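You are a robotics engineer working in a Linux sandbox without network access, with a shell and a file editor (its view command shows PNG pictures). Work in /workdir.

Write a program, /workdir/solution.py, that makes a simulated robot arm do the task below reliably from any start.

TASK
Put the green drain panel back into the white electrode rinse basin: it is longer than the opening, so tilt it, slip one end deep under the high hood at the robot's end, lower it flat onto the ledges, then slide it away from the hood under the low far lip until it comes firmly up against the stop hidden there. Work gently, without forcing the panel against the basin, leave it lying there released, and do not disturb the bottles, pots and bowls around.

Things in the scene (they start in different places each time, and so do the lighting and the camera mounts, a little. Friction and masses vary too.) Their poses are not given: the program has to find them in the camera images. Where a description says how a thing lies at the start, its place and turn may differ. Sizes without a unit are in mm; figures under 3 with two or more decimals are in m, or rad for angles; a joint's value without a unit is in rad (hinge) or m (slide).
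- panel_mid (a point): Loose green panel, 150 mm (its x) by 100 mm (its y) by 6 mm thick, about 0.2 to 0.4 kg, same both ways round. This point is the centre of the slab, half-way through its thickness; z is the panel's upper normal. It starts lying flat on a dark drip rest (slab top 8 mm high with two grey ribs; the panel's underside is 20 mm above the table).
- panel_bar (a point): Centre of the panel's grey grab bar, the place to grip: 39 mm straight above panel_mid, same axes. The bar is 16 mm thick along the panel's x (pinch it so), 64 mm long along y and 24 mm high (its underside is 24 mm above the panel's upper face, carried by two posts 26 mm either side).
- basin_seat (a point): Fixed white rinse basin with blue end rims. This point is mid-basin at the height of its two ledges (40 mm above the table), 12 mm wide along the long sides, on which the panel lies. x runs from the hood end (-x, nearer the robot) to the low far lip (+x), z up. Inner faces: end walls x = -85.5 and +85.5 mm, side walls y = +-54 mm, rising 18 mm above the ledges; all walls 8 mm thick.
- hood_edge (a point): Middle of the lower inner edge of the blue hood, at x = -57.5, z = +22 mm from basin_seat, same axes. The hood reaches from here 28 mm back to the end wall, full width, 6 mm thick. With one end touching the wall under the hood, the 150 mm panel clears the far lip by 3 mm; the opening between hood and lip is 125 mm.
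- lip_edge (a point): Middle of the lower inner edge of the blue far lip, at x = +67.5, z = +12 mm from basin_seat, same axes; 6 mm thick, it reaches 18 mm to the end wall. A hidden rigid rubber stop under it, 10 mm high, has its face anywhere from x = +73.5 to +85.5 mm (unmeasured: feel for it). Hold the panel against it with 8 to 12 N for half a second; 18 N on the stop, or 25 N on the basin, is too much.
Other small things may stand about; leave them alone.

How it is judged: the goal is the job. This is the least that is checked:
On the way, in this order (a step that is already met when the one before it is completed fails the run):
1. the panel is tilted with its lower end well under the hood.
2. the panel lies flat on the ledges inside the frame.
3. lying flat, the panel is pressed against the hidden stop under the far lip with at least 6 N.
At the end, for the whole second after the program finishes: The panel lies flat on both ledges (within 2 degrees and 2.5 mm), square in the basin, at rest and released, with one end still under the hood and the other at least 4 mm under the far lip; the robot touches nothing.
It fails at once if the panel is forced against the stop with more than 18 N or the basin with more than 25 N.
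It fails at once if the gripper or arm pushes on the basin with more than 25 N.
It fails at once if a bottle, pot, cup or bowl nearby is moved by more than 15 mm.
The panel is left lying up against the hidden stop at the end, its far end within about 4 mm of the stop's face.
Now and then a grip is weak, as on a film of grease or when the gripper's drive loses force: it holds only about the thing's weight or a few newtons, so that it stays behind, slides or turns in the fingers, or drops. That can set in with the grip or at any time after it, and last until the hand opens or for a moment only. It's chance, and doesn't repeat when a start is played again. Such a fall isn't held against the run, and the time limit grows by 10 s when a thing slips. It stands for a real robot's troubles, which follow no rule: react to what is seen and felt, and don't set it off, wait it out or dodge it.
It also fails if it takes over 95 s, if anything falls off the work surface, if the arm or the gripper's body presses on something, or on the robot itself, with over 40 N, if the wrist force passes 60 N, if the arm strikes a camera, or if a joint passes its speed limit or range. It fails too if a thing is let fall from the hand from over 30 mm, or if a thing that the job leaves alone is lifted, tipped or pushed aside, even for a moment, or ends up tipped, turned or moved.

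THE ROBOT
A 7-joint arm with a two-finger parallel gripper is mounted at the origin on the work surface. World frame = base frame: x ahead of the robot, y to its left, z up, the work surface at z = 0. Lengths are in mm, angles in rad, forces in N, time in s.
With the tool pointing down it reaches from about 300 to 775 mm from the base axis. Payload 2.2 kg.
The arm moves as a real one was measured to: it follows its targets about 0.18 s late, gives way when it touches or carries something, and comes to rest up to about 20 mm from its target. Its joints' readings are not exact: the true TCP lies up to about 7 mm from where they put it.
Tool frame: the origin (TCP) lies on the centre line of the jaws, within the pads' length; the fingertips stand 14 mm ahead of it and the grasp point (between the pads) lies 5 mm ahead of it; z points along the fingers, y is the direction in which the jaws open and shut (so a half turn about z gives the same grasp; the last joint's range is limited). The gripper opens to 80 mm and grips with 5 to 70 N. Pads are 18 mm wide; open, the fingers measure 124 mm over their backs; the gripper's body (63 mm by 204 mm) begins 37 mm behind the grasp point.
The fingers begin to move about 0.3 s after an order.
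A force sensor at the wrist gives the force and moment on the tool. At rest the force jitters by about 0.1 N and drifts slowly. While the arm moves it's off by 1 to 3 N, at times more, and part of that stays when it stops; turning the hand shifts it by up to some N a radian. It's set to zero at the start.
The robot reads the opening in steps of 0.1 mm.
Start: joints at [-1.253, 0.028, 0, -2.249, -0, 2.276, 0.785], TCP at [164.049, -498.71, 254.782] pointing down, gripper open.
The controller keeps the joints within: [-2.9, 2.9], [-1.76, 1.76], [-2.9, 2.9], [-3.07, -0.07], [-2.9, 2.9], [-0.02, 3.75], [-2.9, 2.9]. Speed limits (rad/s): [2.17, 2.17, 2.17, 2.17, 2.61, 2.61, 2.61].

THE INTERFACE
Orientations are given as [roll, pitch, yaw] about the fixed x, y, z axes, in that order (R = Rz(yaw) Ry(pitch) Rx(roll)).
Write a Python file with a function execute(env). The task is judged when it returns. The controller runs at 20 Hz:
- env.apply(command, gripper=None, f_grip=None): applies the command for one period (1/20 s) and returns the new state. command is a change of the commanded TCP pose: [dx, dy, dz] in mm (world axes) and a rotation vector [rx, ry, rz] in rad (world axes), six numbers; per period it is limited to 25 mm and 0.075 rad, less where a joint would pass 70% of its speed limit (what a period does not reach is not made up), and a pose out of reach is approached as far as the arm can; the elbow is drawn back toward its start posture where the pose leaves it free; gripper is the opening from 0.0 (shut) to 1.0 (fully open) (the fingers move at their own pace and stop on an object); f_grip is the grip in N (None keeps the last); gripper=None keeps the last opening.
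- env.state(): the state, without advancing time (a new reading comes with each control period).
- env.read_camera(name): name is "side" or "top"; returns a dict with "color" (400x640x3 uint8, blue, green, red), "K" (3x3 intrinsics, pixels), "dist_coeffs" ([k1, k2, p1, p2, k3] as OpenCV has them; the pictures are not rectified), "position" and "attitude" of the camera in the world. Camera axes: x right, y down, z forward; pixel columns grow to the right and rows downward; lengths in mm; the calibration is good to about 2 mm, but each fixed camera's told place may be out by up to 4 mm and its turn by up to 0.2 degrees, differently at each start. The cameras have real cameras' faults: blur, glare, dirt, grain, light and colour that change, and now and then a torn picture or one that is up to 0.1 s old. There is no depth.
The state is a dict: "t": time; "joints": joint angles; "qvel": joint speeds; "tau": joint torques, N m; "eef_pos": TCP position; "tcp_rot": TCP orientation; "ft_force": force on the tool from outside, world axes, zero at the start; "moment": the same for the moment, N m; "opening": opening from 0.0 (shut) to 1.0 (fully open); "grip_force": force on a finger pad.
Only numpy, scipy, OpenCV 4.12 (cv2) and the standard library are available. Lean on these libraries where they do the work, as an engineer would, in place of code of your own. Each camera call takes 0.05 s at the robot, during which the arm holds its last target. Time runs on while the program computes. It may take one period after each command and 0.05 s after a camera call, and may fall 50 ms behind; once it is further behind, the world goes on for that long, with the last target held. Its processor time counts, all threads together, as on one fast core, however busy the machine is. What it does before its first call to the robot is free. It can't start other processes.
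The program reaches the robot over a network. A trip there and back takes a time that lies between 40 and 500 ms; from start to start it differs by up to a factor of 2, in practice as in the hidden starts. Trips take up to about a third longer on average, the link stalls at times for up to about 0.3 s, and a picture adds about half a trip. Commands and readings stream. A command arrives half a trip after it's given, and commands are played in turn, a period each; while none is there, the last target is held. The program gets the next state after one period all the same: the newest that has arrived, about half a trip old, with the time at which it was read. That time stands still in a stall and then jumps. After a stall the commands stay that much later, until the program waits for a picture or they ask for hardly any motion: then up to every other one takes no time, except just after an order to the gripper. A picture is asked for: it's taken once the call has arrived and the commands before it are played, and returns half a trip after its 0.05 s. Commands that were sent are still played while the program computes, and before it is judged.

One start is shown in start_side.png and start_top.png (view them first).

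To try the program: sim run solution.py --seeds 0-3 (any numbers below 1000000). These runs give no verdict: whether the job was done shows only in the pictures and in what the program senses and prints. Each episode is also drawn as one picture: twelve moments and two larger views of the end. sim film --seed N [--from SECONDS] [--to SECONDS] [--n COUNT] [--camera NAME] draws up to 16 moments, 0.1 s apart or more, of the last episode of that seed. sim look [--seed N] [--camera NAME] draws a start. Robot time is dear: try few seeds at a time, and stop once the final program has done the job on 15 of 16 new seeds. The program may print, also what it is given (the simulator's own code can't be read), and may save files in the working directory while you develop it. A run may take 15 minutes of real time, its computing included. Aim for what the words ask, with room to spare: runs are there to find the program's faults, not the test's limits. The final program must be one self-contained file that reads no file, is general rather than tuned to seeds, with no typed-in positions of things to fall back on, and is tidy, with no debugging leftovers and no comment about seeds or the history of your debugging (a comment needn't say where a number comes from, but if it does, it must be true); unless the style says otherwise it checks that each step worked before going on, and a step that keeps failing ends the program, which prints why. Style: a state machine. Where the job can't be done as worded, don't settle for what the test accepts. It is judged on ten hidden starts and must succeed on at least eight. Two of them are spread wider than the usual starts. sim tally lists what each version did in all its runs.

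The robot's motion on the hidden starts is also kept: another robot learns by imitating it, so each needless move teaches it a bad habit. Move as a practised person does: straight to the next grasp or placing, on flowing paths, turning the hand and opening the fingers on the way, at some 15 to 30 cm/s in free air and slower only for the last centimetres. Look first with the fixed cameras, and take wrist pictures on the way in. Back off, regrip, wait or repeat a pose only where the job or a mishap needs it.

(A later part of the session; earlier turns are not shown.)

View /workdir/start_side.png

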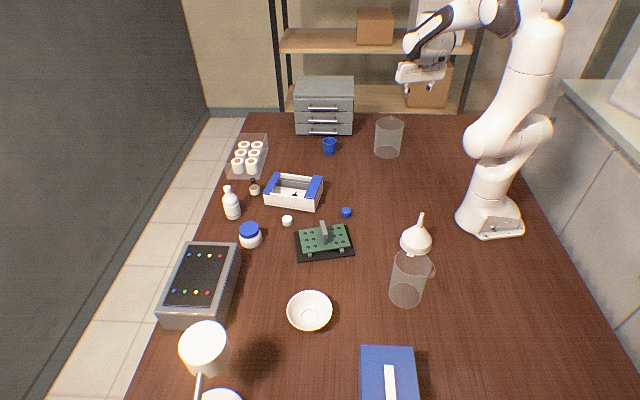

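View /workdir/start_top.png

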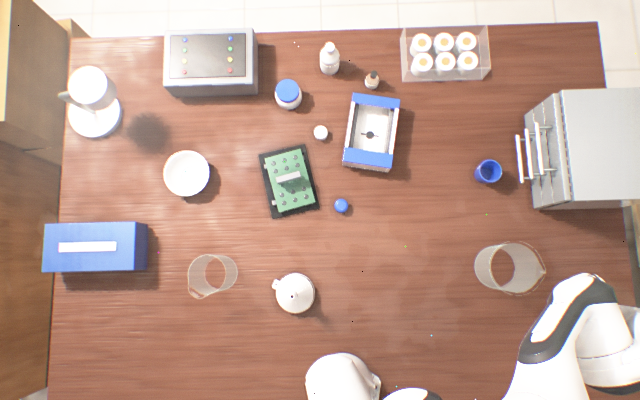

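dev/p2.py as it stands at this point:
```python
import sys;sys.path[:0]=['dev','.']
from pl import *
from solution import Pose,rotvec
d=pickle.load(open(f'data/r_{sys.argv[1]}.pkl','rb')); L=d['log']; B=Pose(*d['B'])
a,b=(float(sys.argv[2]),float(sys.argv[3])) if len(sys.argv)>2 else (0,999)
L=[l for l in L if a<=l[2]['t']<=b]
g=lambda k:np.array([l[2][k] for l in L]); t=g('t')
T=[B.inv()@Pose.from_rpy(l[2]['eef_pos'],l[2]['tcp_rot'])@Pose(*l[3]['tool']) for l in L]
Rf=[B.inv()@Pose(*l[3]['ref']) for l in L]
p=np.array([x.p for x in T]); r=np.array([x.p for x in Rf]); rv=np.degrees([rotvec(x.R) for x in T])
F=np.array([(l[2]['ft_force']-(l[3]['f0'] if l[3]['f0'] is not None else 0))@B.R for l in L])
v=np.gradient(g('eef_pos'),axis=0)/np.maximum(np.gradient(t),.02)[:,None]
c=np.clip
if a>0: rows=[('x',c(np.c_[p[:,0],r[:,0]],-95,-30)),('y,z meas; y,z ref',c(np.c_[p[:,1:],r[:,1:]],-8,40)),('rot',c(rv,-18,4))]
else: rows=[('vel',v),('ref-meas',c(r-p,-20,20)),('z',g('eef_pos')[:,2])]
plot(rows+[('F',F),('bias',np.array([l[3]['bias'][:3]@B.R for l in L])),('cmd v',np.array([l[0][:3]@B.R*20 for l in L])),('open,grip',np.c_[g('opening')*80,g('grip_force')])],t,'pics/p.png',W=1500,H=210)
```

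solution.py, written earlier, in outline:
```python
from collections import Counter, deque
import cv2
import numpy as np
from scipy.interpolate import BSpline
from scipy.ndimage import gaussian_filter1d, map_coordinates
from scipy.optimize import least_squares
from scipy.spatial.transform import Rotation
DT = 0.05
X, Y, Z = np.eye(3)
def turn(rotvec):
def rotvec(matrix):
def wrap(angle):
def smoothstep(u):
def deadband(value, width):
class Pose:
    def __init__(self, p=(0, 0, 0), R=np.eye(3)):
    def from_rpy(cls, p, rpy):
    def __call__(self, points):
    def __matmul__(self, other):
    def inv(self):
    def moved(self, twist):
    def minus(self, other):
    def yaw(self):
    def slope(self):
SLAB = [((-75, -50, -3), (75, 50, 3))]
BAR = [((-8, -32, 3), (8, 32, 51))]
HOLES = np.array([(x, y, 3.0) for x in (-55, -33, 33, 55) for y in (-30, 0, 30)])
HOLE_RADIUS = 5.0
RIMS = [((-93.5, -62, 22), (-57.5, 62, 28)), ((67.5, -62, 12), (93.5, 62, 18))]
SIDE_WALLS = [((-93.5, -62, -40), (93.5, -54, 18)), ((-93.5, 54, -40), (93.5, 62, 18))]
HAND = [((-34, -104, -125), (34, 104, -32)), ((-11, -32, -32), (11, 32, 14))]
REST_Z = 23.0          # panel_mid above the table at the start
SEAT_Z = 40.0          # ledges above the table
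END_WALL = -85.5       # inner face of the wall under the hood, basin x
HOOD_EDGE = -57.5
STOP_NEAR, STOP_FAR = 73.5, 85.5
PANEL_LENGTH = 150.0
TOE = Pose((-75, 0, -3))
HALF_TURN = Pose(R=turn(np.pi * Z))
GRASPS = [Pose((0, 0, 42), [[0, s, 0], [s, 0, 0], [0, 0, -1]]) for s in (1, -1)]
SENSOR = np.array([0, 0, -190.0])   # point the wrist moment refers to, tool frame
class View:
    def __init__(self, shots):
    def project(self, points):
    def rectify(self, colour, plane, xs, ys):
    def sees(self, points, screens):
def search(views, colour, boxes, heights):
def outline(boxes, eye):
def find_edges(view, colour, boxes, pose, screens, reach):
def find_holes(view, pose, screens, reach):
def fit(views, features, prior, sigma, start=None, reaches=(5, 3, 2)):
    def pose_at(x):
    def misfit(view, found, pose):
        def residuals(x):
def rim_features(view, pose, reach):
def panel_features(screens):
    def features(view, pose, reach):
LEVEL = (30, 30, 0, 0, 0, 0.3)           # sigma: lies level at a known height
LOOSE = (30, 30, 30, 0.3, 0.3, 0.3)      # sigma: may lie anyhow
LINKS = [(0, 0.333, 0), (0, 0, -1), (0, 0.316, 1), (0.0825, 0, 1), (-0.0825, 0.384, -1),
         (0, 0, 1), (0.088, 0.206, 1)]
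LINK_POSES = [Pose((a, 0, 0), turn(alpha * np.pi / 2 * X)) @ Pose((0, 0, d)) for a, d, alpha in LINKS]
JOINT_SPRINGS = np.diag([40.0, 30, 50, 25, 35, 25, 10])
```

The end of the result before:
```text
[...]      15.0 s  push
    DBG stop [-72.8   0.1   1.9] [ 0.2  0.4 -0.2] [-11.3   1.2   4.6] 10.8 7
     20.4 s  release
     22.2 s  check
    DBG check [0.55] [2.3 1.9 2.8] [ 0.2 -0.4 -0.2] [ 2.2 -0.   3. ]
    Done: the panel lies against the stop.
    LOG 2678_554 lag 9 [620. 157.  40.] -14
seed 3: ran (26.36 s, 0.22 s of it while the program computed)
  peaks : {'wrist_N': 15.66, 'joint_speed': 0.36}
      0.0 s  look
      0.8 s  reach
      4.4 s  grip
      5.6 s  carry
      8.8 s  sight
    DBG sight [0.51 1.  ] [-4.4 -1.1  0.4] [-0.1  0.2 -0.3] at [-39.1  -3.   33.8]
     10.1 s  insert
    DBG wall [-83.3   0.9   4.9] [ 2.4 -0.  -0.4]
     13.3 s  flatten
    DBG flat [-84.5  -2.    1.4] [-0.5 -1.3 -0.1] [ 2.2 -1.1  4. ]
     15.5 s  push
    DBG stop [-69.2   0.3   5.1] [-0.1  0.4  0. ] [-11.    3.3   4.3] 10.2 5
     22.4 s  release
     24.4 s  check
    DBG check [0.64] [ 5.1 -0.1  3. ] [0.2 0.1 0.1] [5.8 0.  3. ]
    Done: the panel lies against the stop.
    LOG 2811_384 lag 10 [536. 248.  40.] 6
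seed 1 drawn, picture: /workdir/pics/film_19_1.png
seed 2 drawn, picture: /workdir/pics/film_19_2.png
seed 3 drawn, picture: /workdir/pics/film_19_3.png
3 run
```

```bash
cd /workdir; python3 dev/p2.py 2582_374 0 18; mv pics/p.png pics/p0.png;  python3 dev/p2.py 2582_374 15 36; mv pics/p.png pics/p1.png; python3 dev/p2.py 2811_384 8 25
```

View /workdir/pics/p0.png

View /workdir/pics/p1.png

View /workdir/pics/p.png

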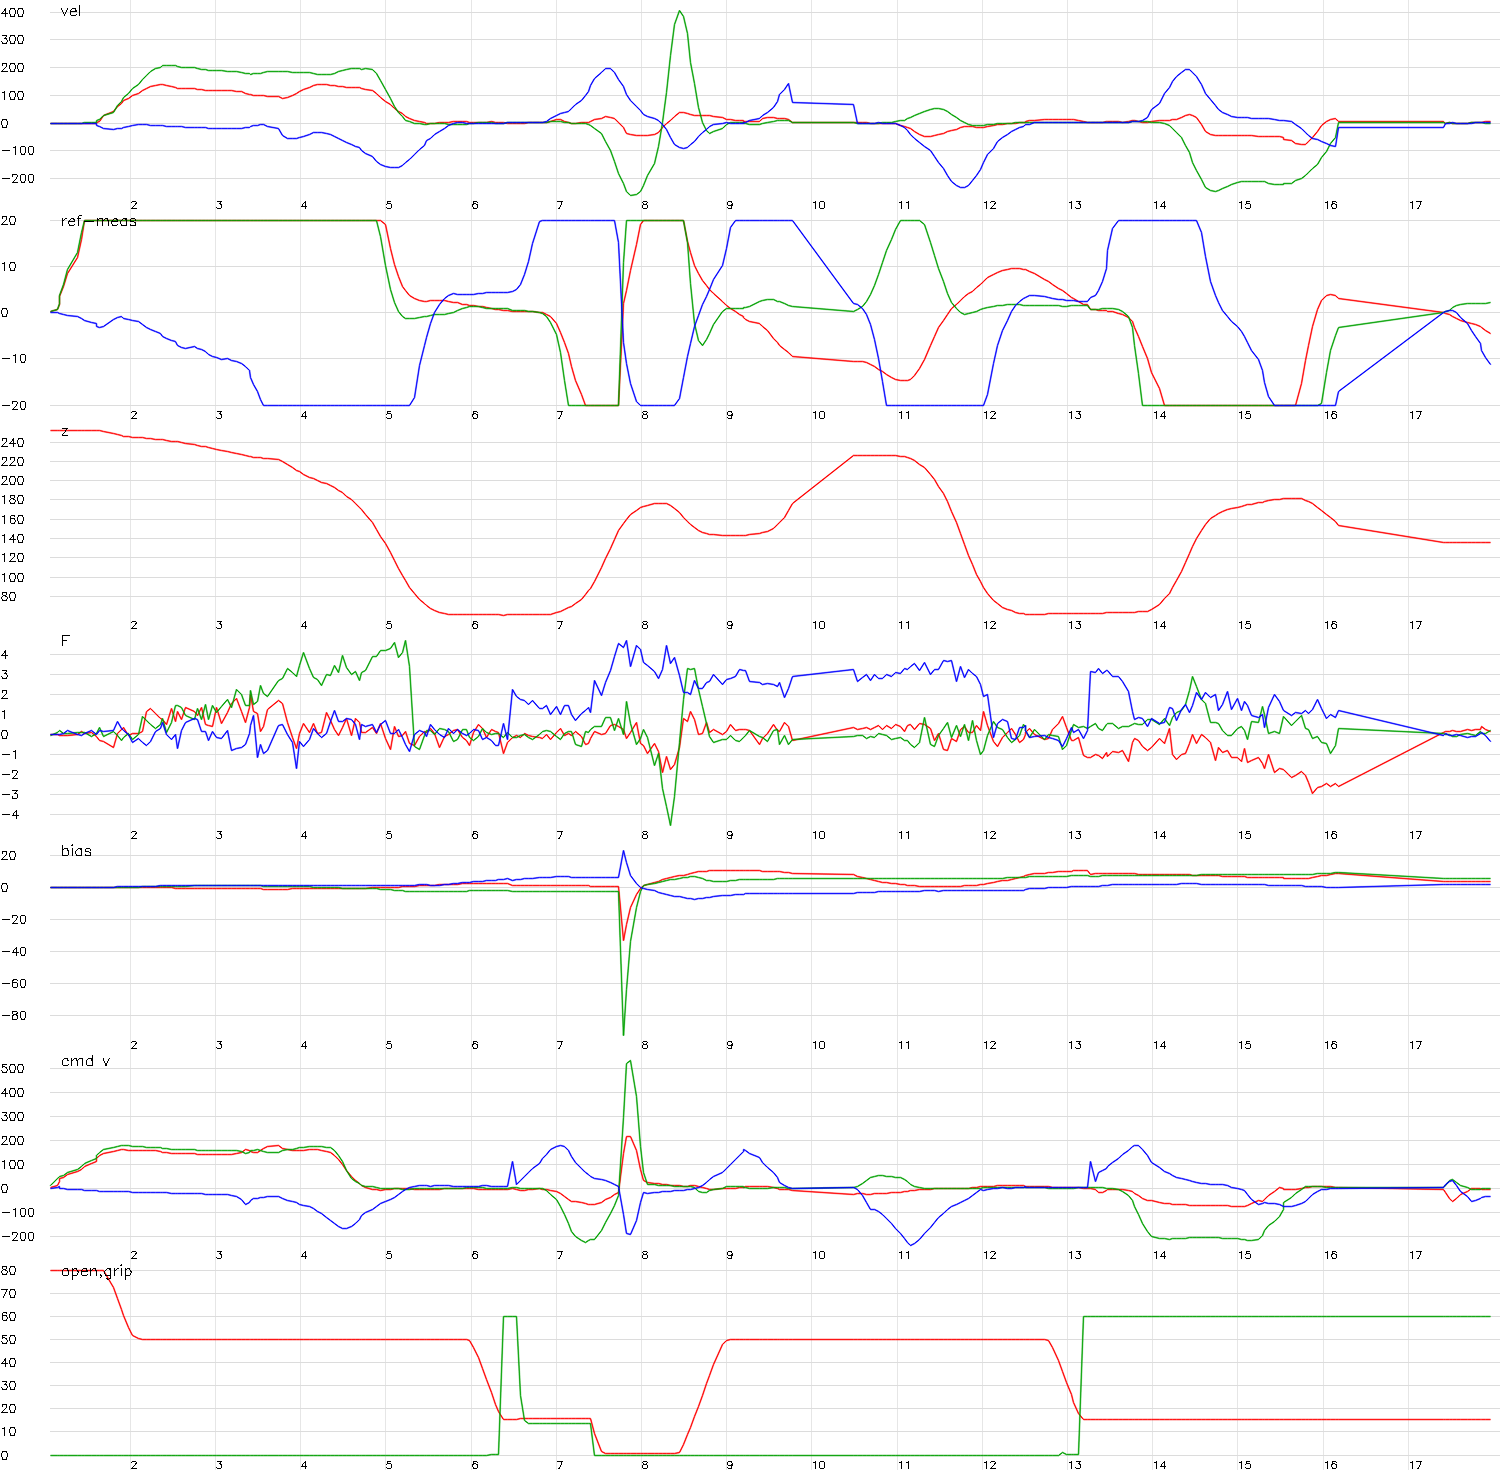

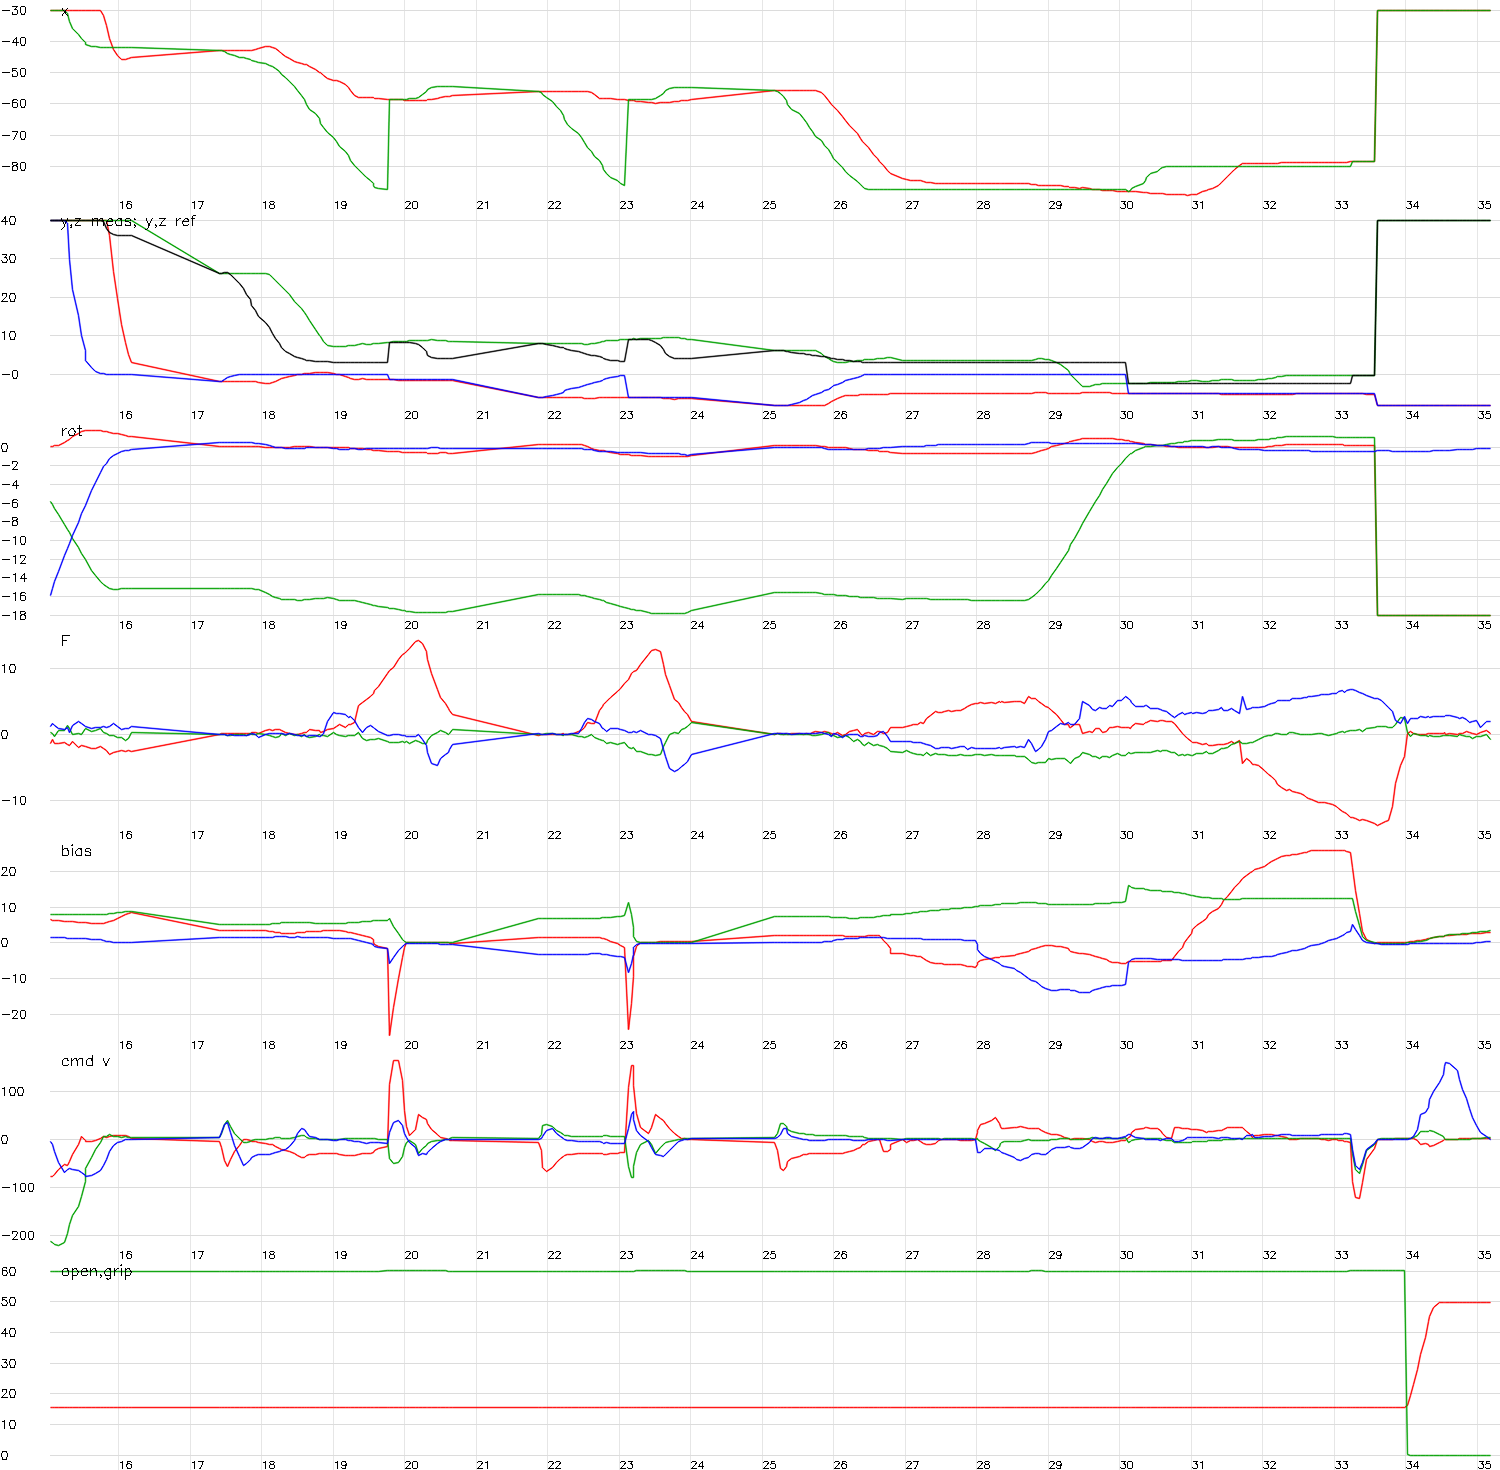

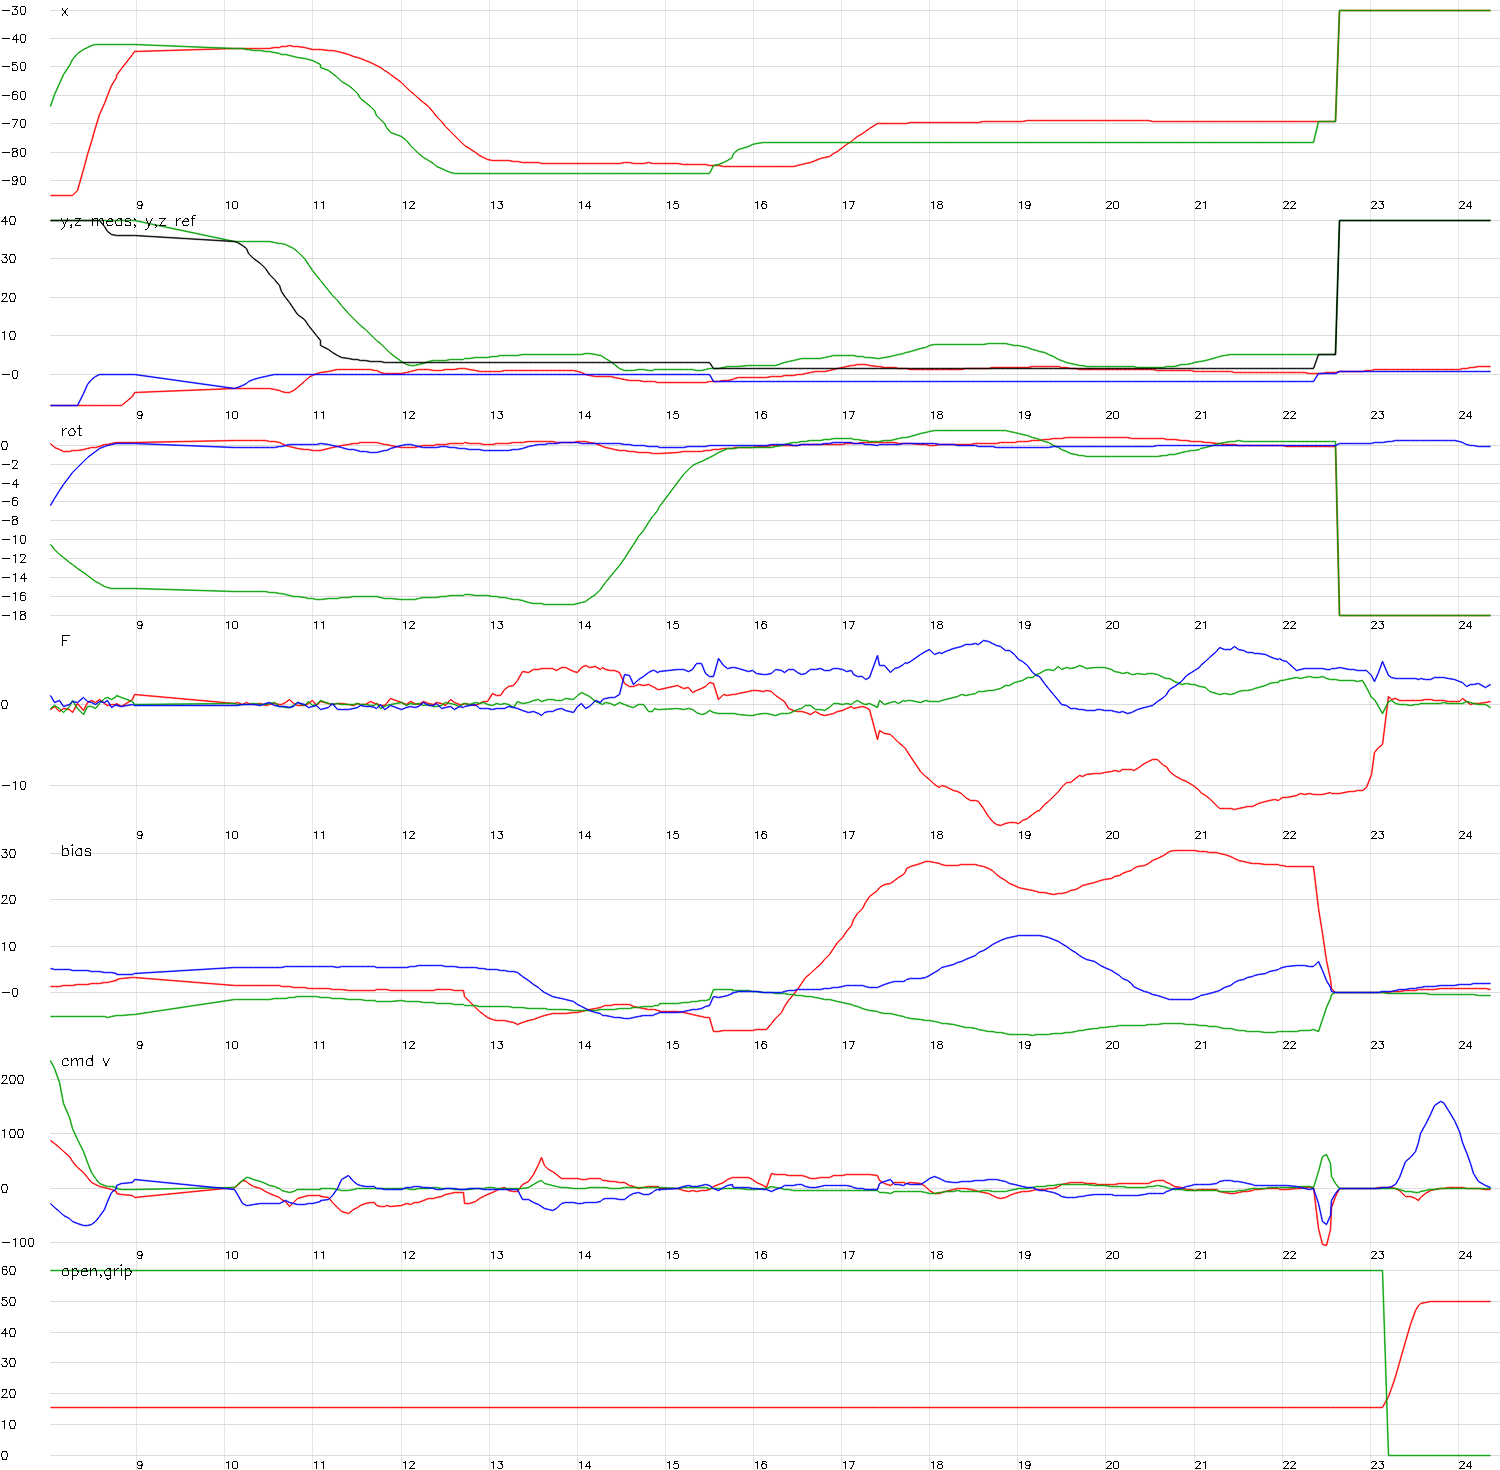

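```bash
cd /workdir; cat > dev/ov.py <<'E'
import sys,pickle;sys.path.insert(0,'.')
from solution import *
np.set_printoptions(precision=1,suppress=True)
def setup(tag):
    d=pickle.load(open(f'data/r_{tag}.pkl','rb')); B=Pose(*d['B']); al={}; V0={}
    for k,n,r,s in d['shots'][:2]:
        v=View([r]); al[n]=B@fit([v],rim_features,B,LEVEL)[0].inv(); v.pose=al[n]@v.pose; V0[n]=v
    return d,B,al,V0
def draw(v,r,pose,found,boxes,S=7,W=80):
    c=v.project(pose.p[None])[0].astype(int); o=c-W//2
    im=cv2.resize(cv2.getRectSubPix(r['color'],(W+1,W+1),(int(c[0]),int(c[1]))),None,fx=S,fy=S,interpolation=cv2.INTER_CUBIC)
    px=lambda q:tuple(int(x) for x in (q-o+.5)*S)
    for q in v.project(pose(outline(boxes,pose.inv()(v.pose.p))[0])): cv2.circle(im,px(q),1,(0,255,255),-1)
    for q in found[2]: cv2.circle(im,px(q),2,(0,0,255),-1)
    return im
if __name__=='__main__':
    rows=[]
    for tag in sys.argv[1:]:
        d,B,al,V0=setup(tag); sh=d['shots']
        i=[i for i in range(2,len(sh)) if sh[i][1]=='top'][0]
        row=[draw(V0[n],sh[j][2],B,rim_features(V0[n],B,2),RIMS) for j,n in enumerate(('top','side'))]
        for k,n,r,s in sh[i:i+2]:
            v=View([r]); v.pose=al[n]@v.pose; tcp=Pose.from_rpy(s['eef_pos'],s['tcp_rot']); print(n,tcp.p,s['qvel']*100)
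            p=tcp@Pose(*d['log'][k][3]['tool'])@TOE.inv()
            row.append(draw(v,r,p,panel_features([(B,RIMS+SIDE_WALLS),(tcp,HAND)])(v,p,2),SLAB))
        rows.append(np.hstack(row))
    cv2.imwrite('pics/z.png',np.vstack(rows))
E
python3 dev/ov.py 2582_374 2678_554 2811_384
```

View /workdir/pics/z.png

```text
top [ 498.4 -255.8  135.8] [-0.4  0.   0.2  0.2  0.   0.4 -0.1]
side [ 498.2 -256.2  135.8] [ 0.1  0.   0.2  0.2  0.  -0.1  0. ]
top [637.9 151.3 134.5] [-0.1  0.2  0.   0.9  0.8  0.   0.1]
side [638.3 151.4 134.9] [ 0.   0.2 -0.1 -0.1 -0.  -0.1  0. ]
top [558.  246.2 135.9] [ 2.9 -0.  -2.3 -0.1  0.   0.9 -0.1]
side [558.  246.5 135.9] [-0.1  0.1  0.   0.2 -0.1  0.  -0.1]
```

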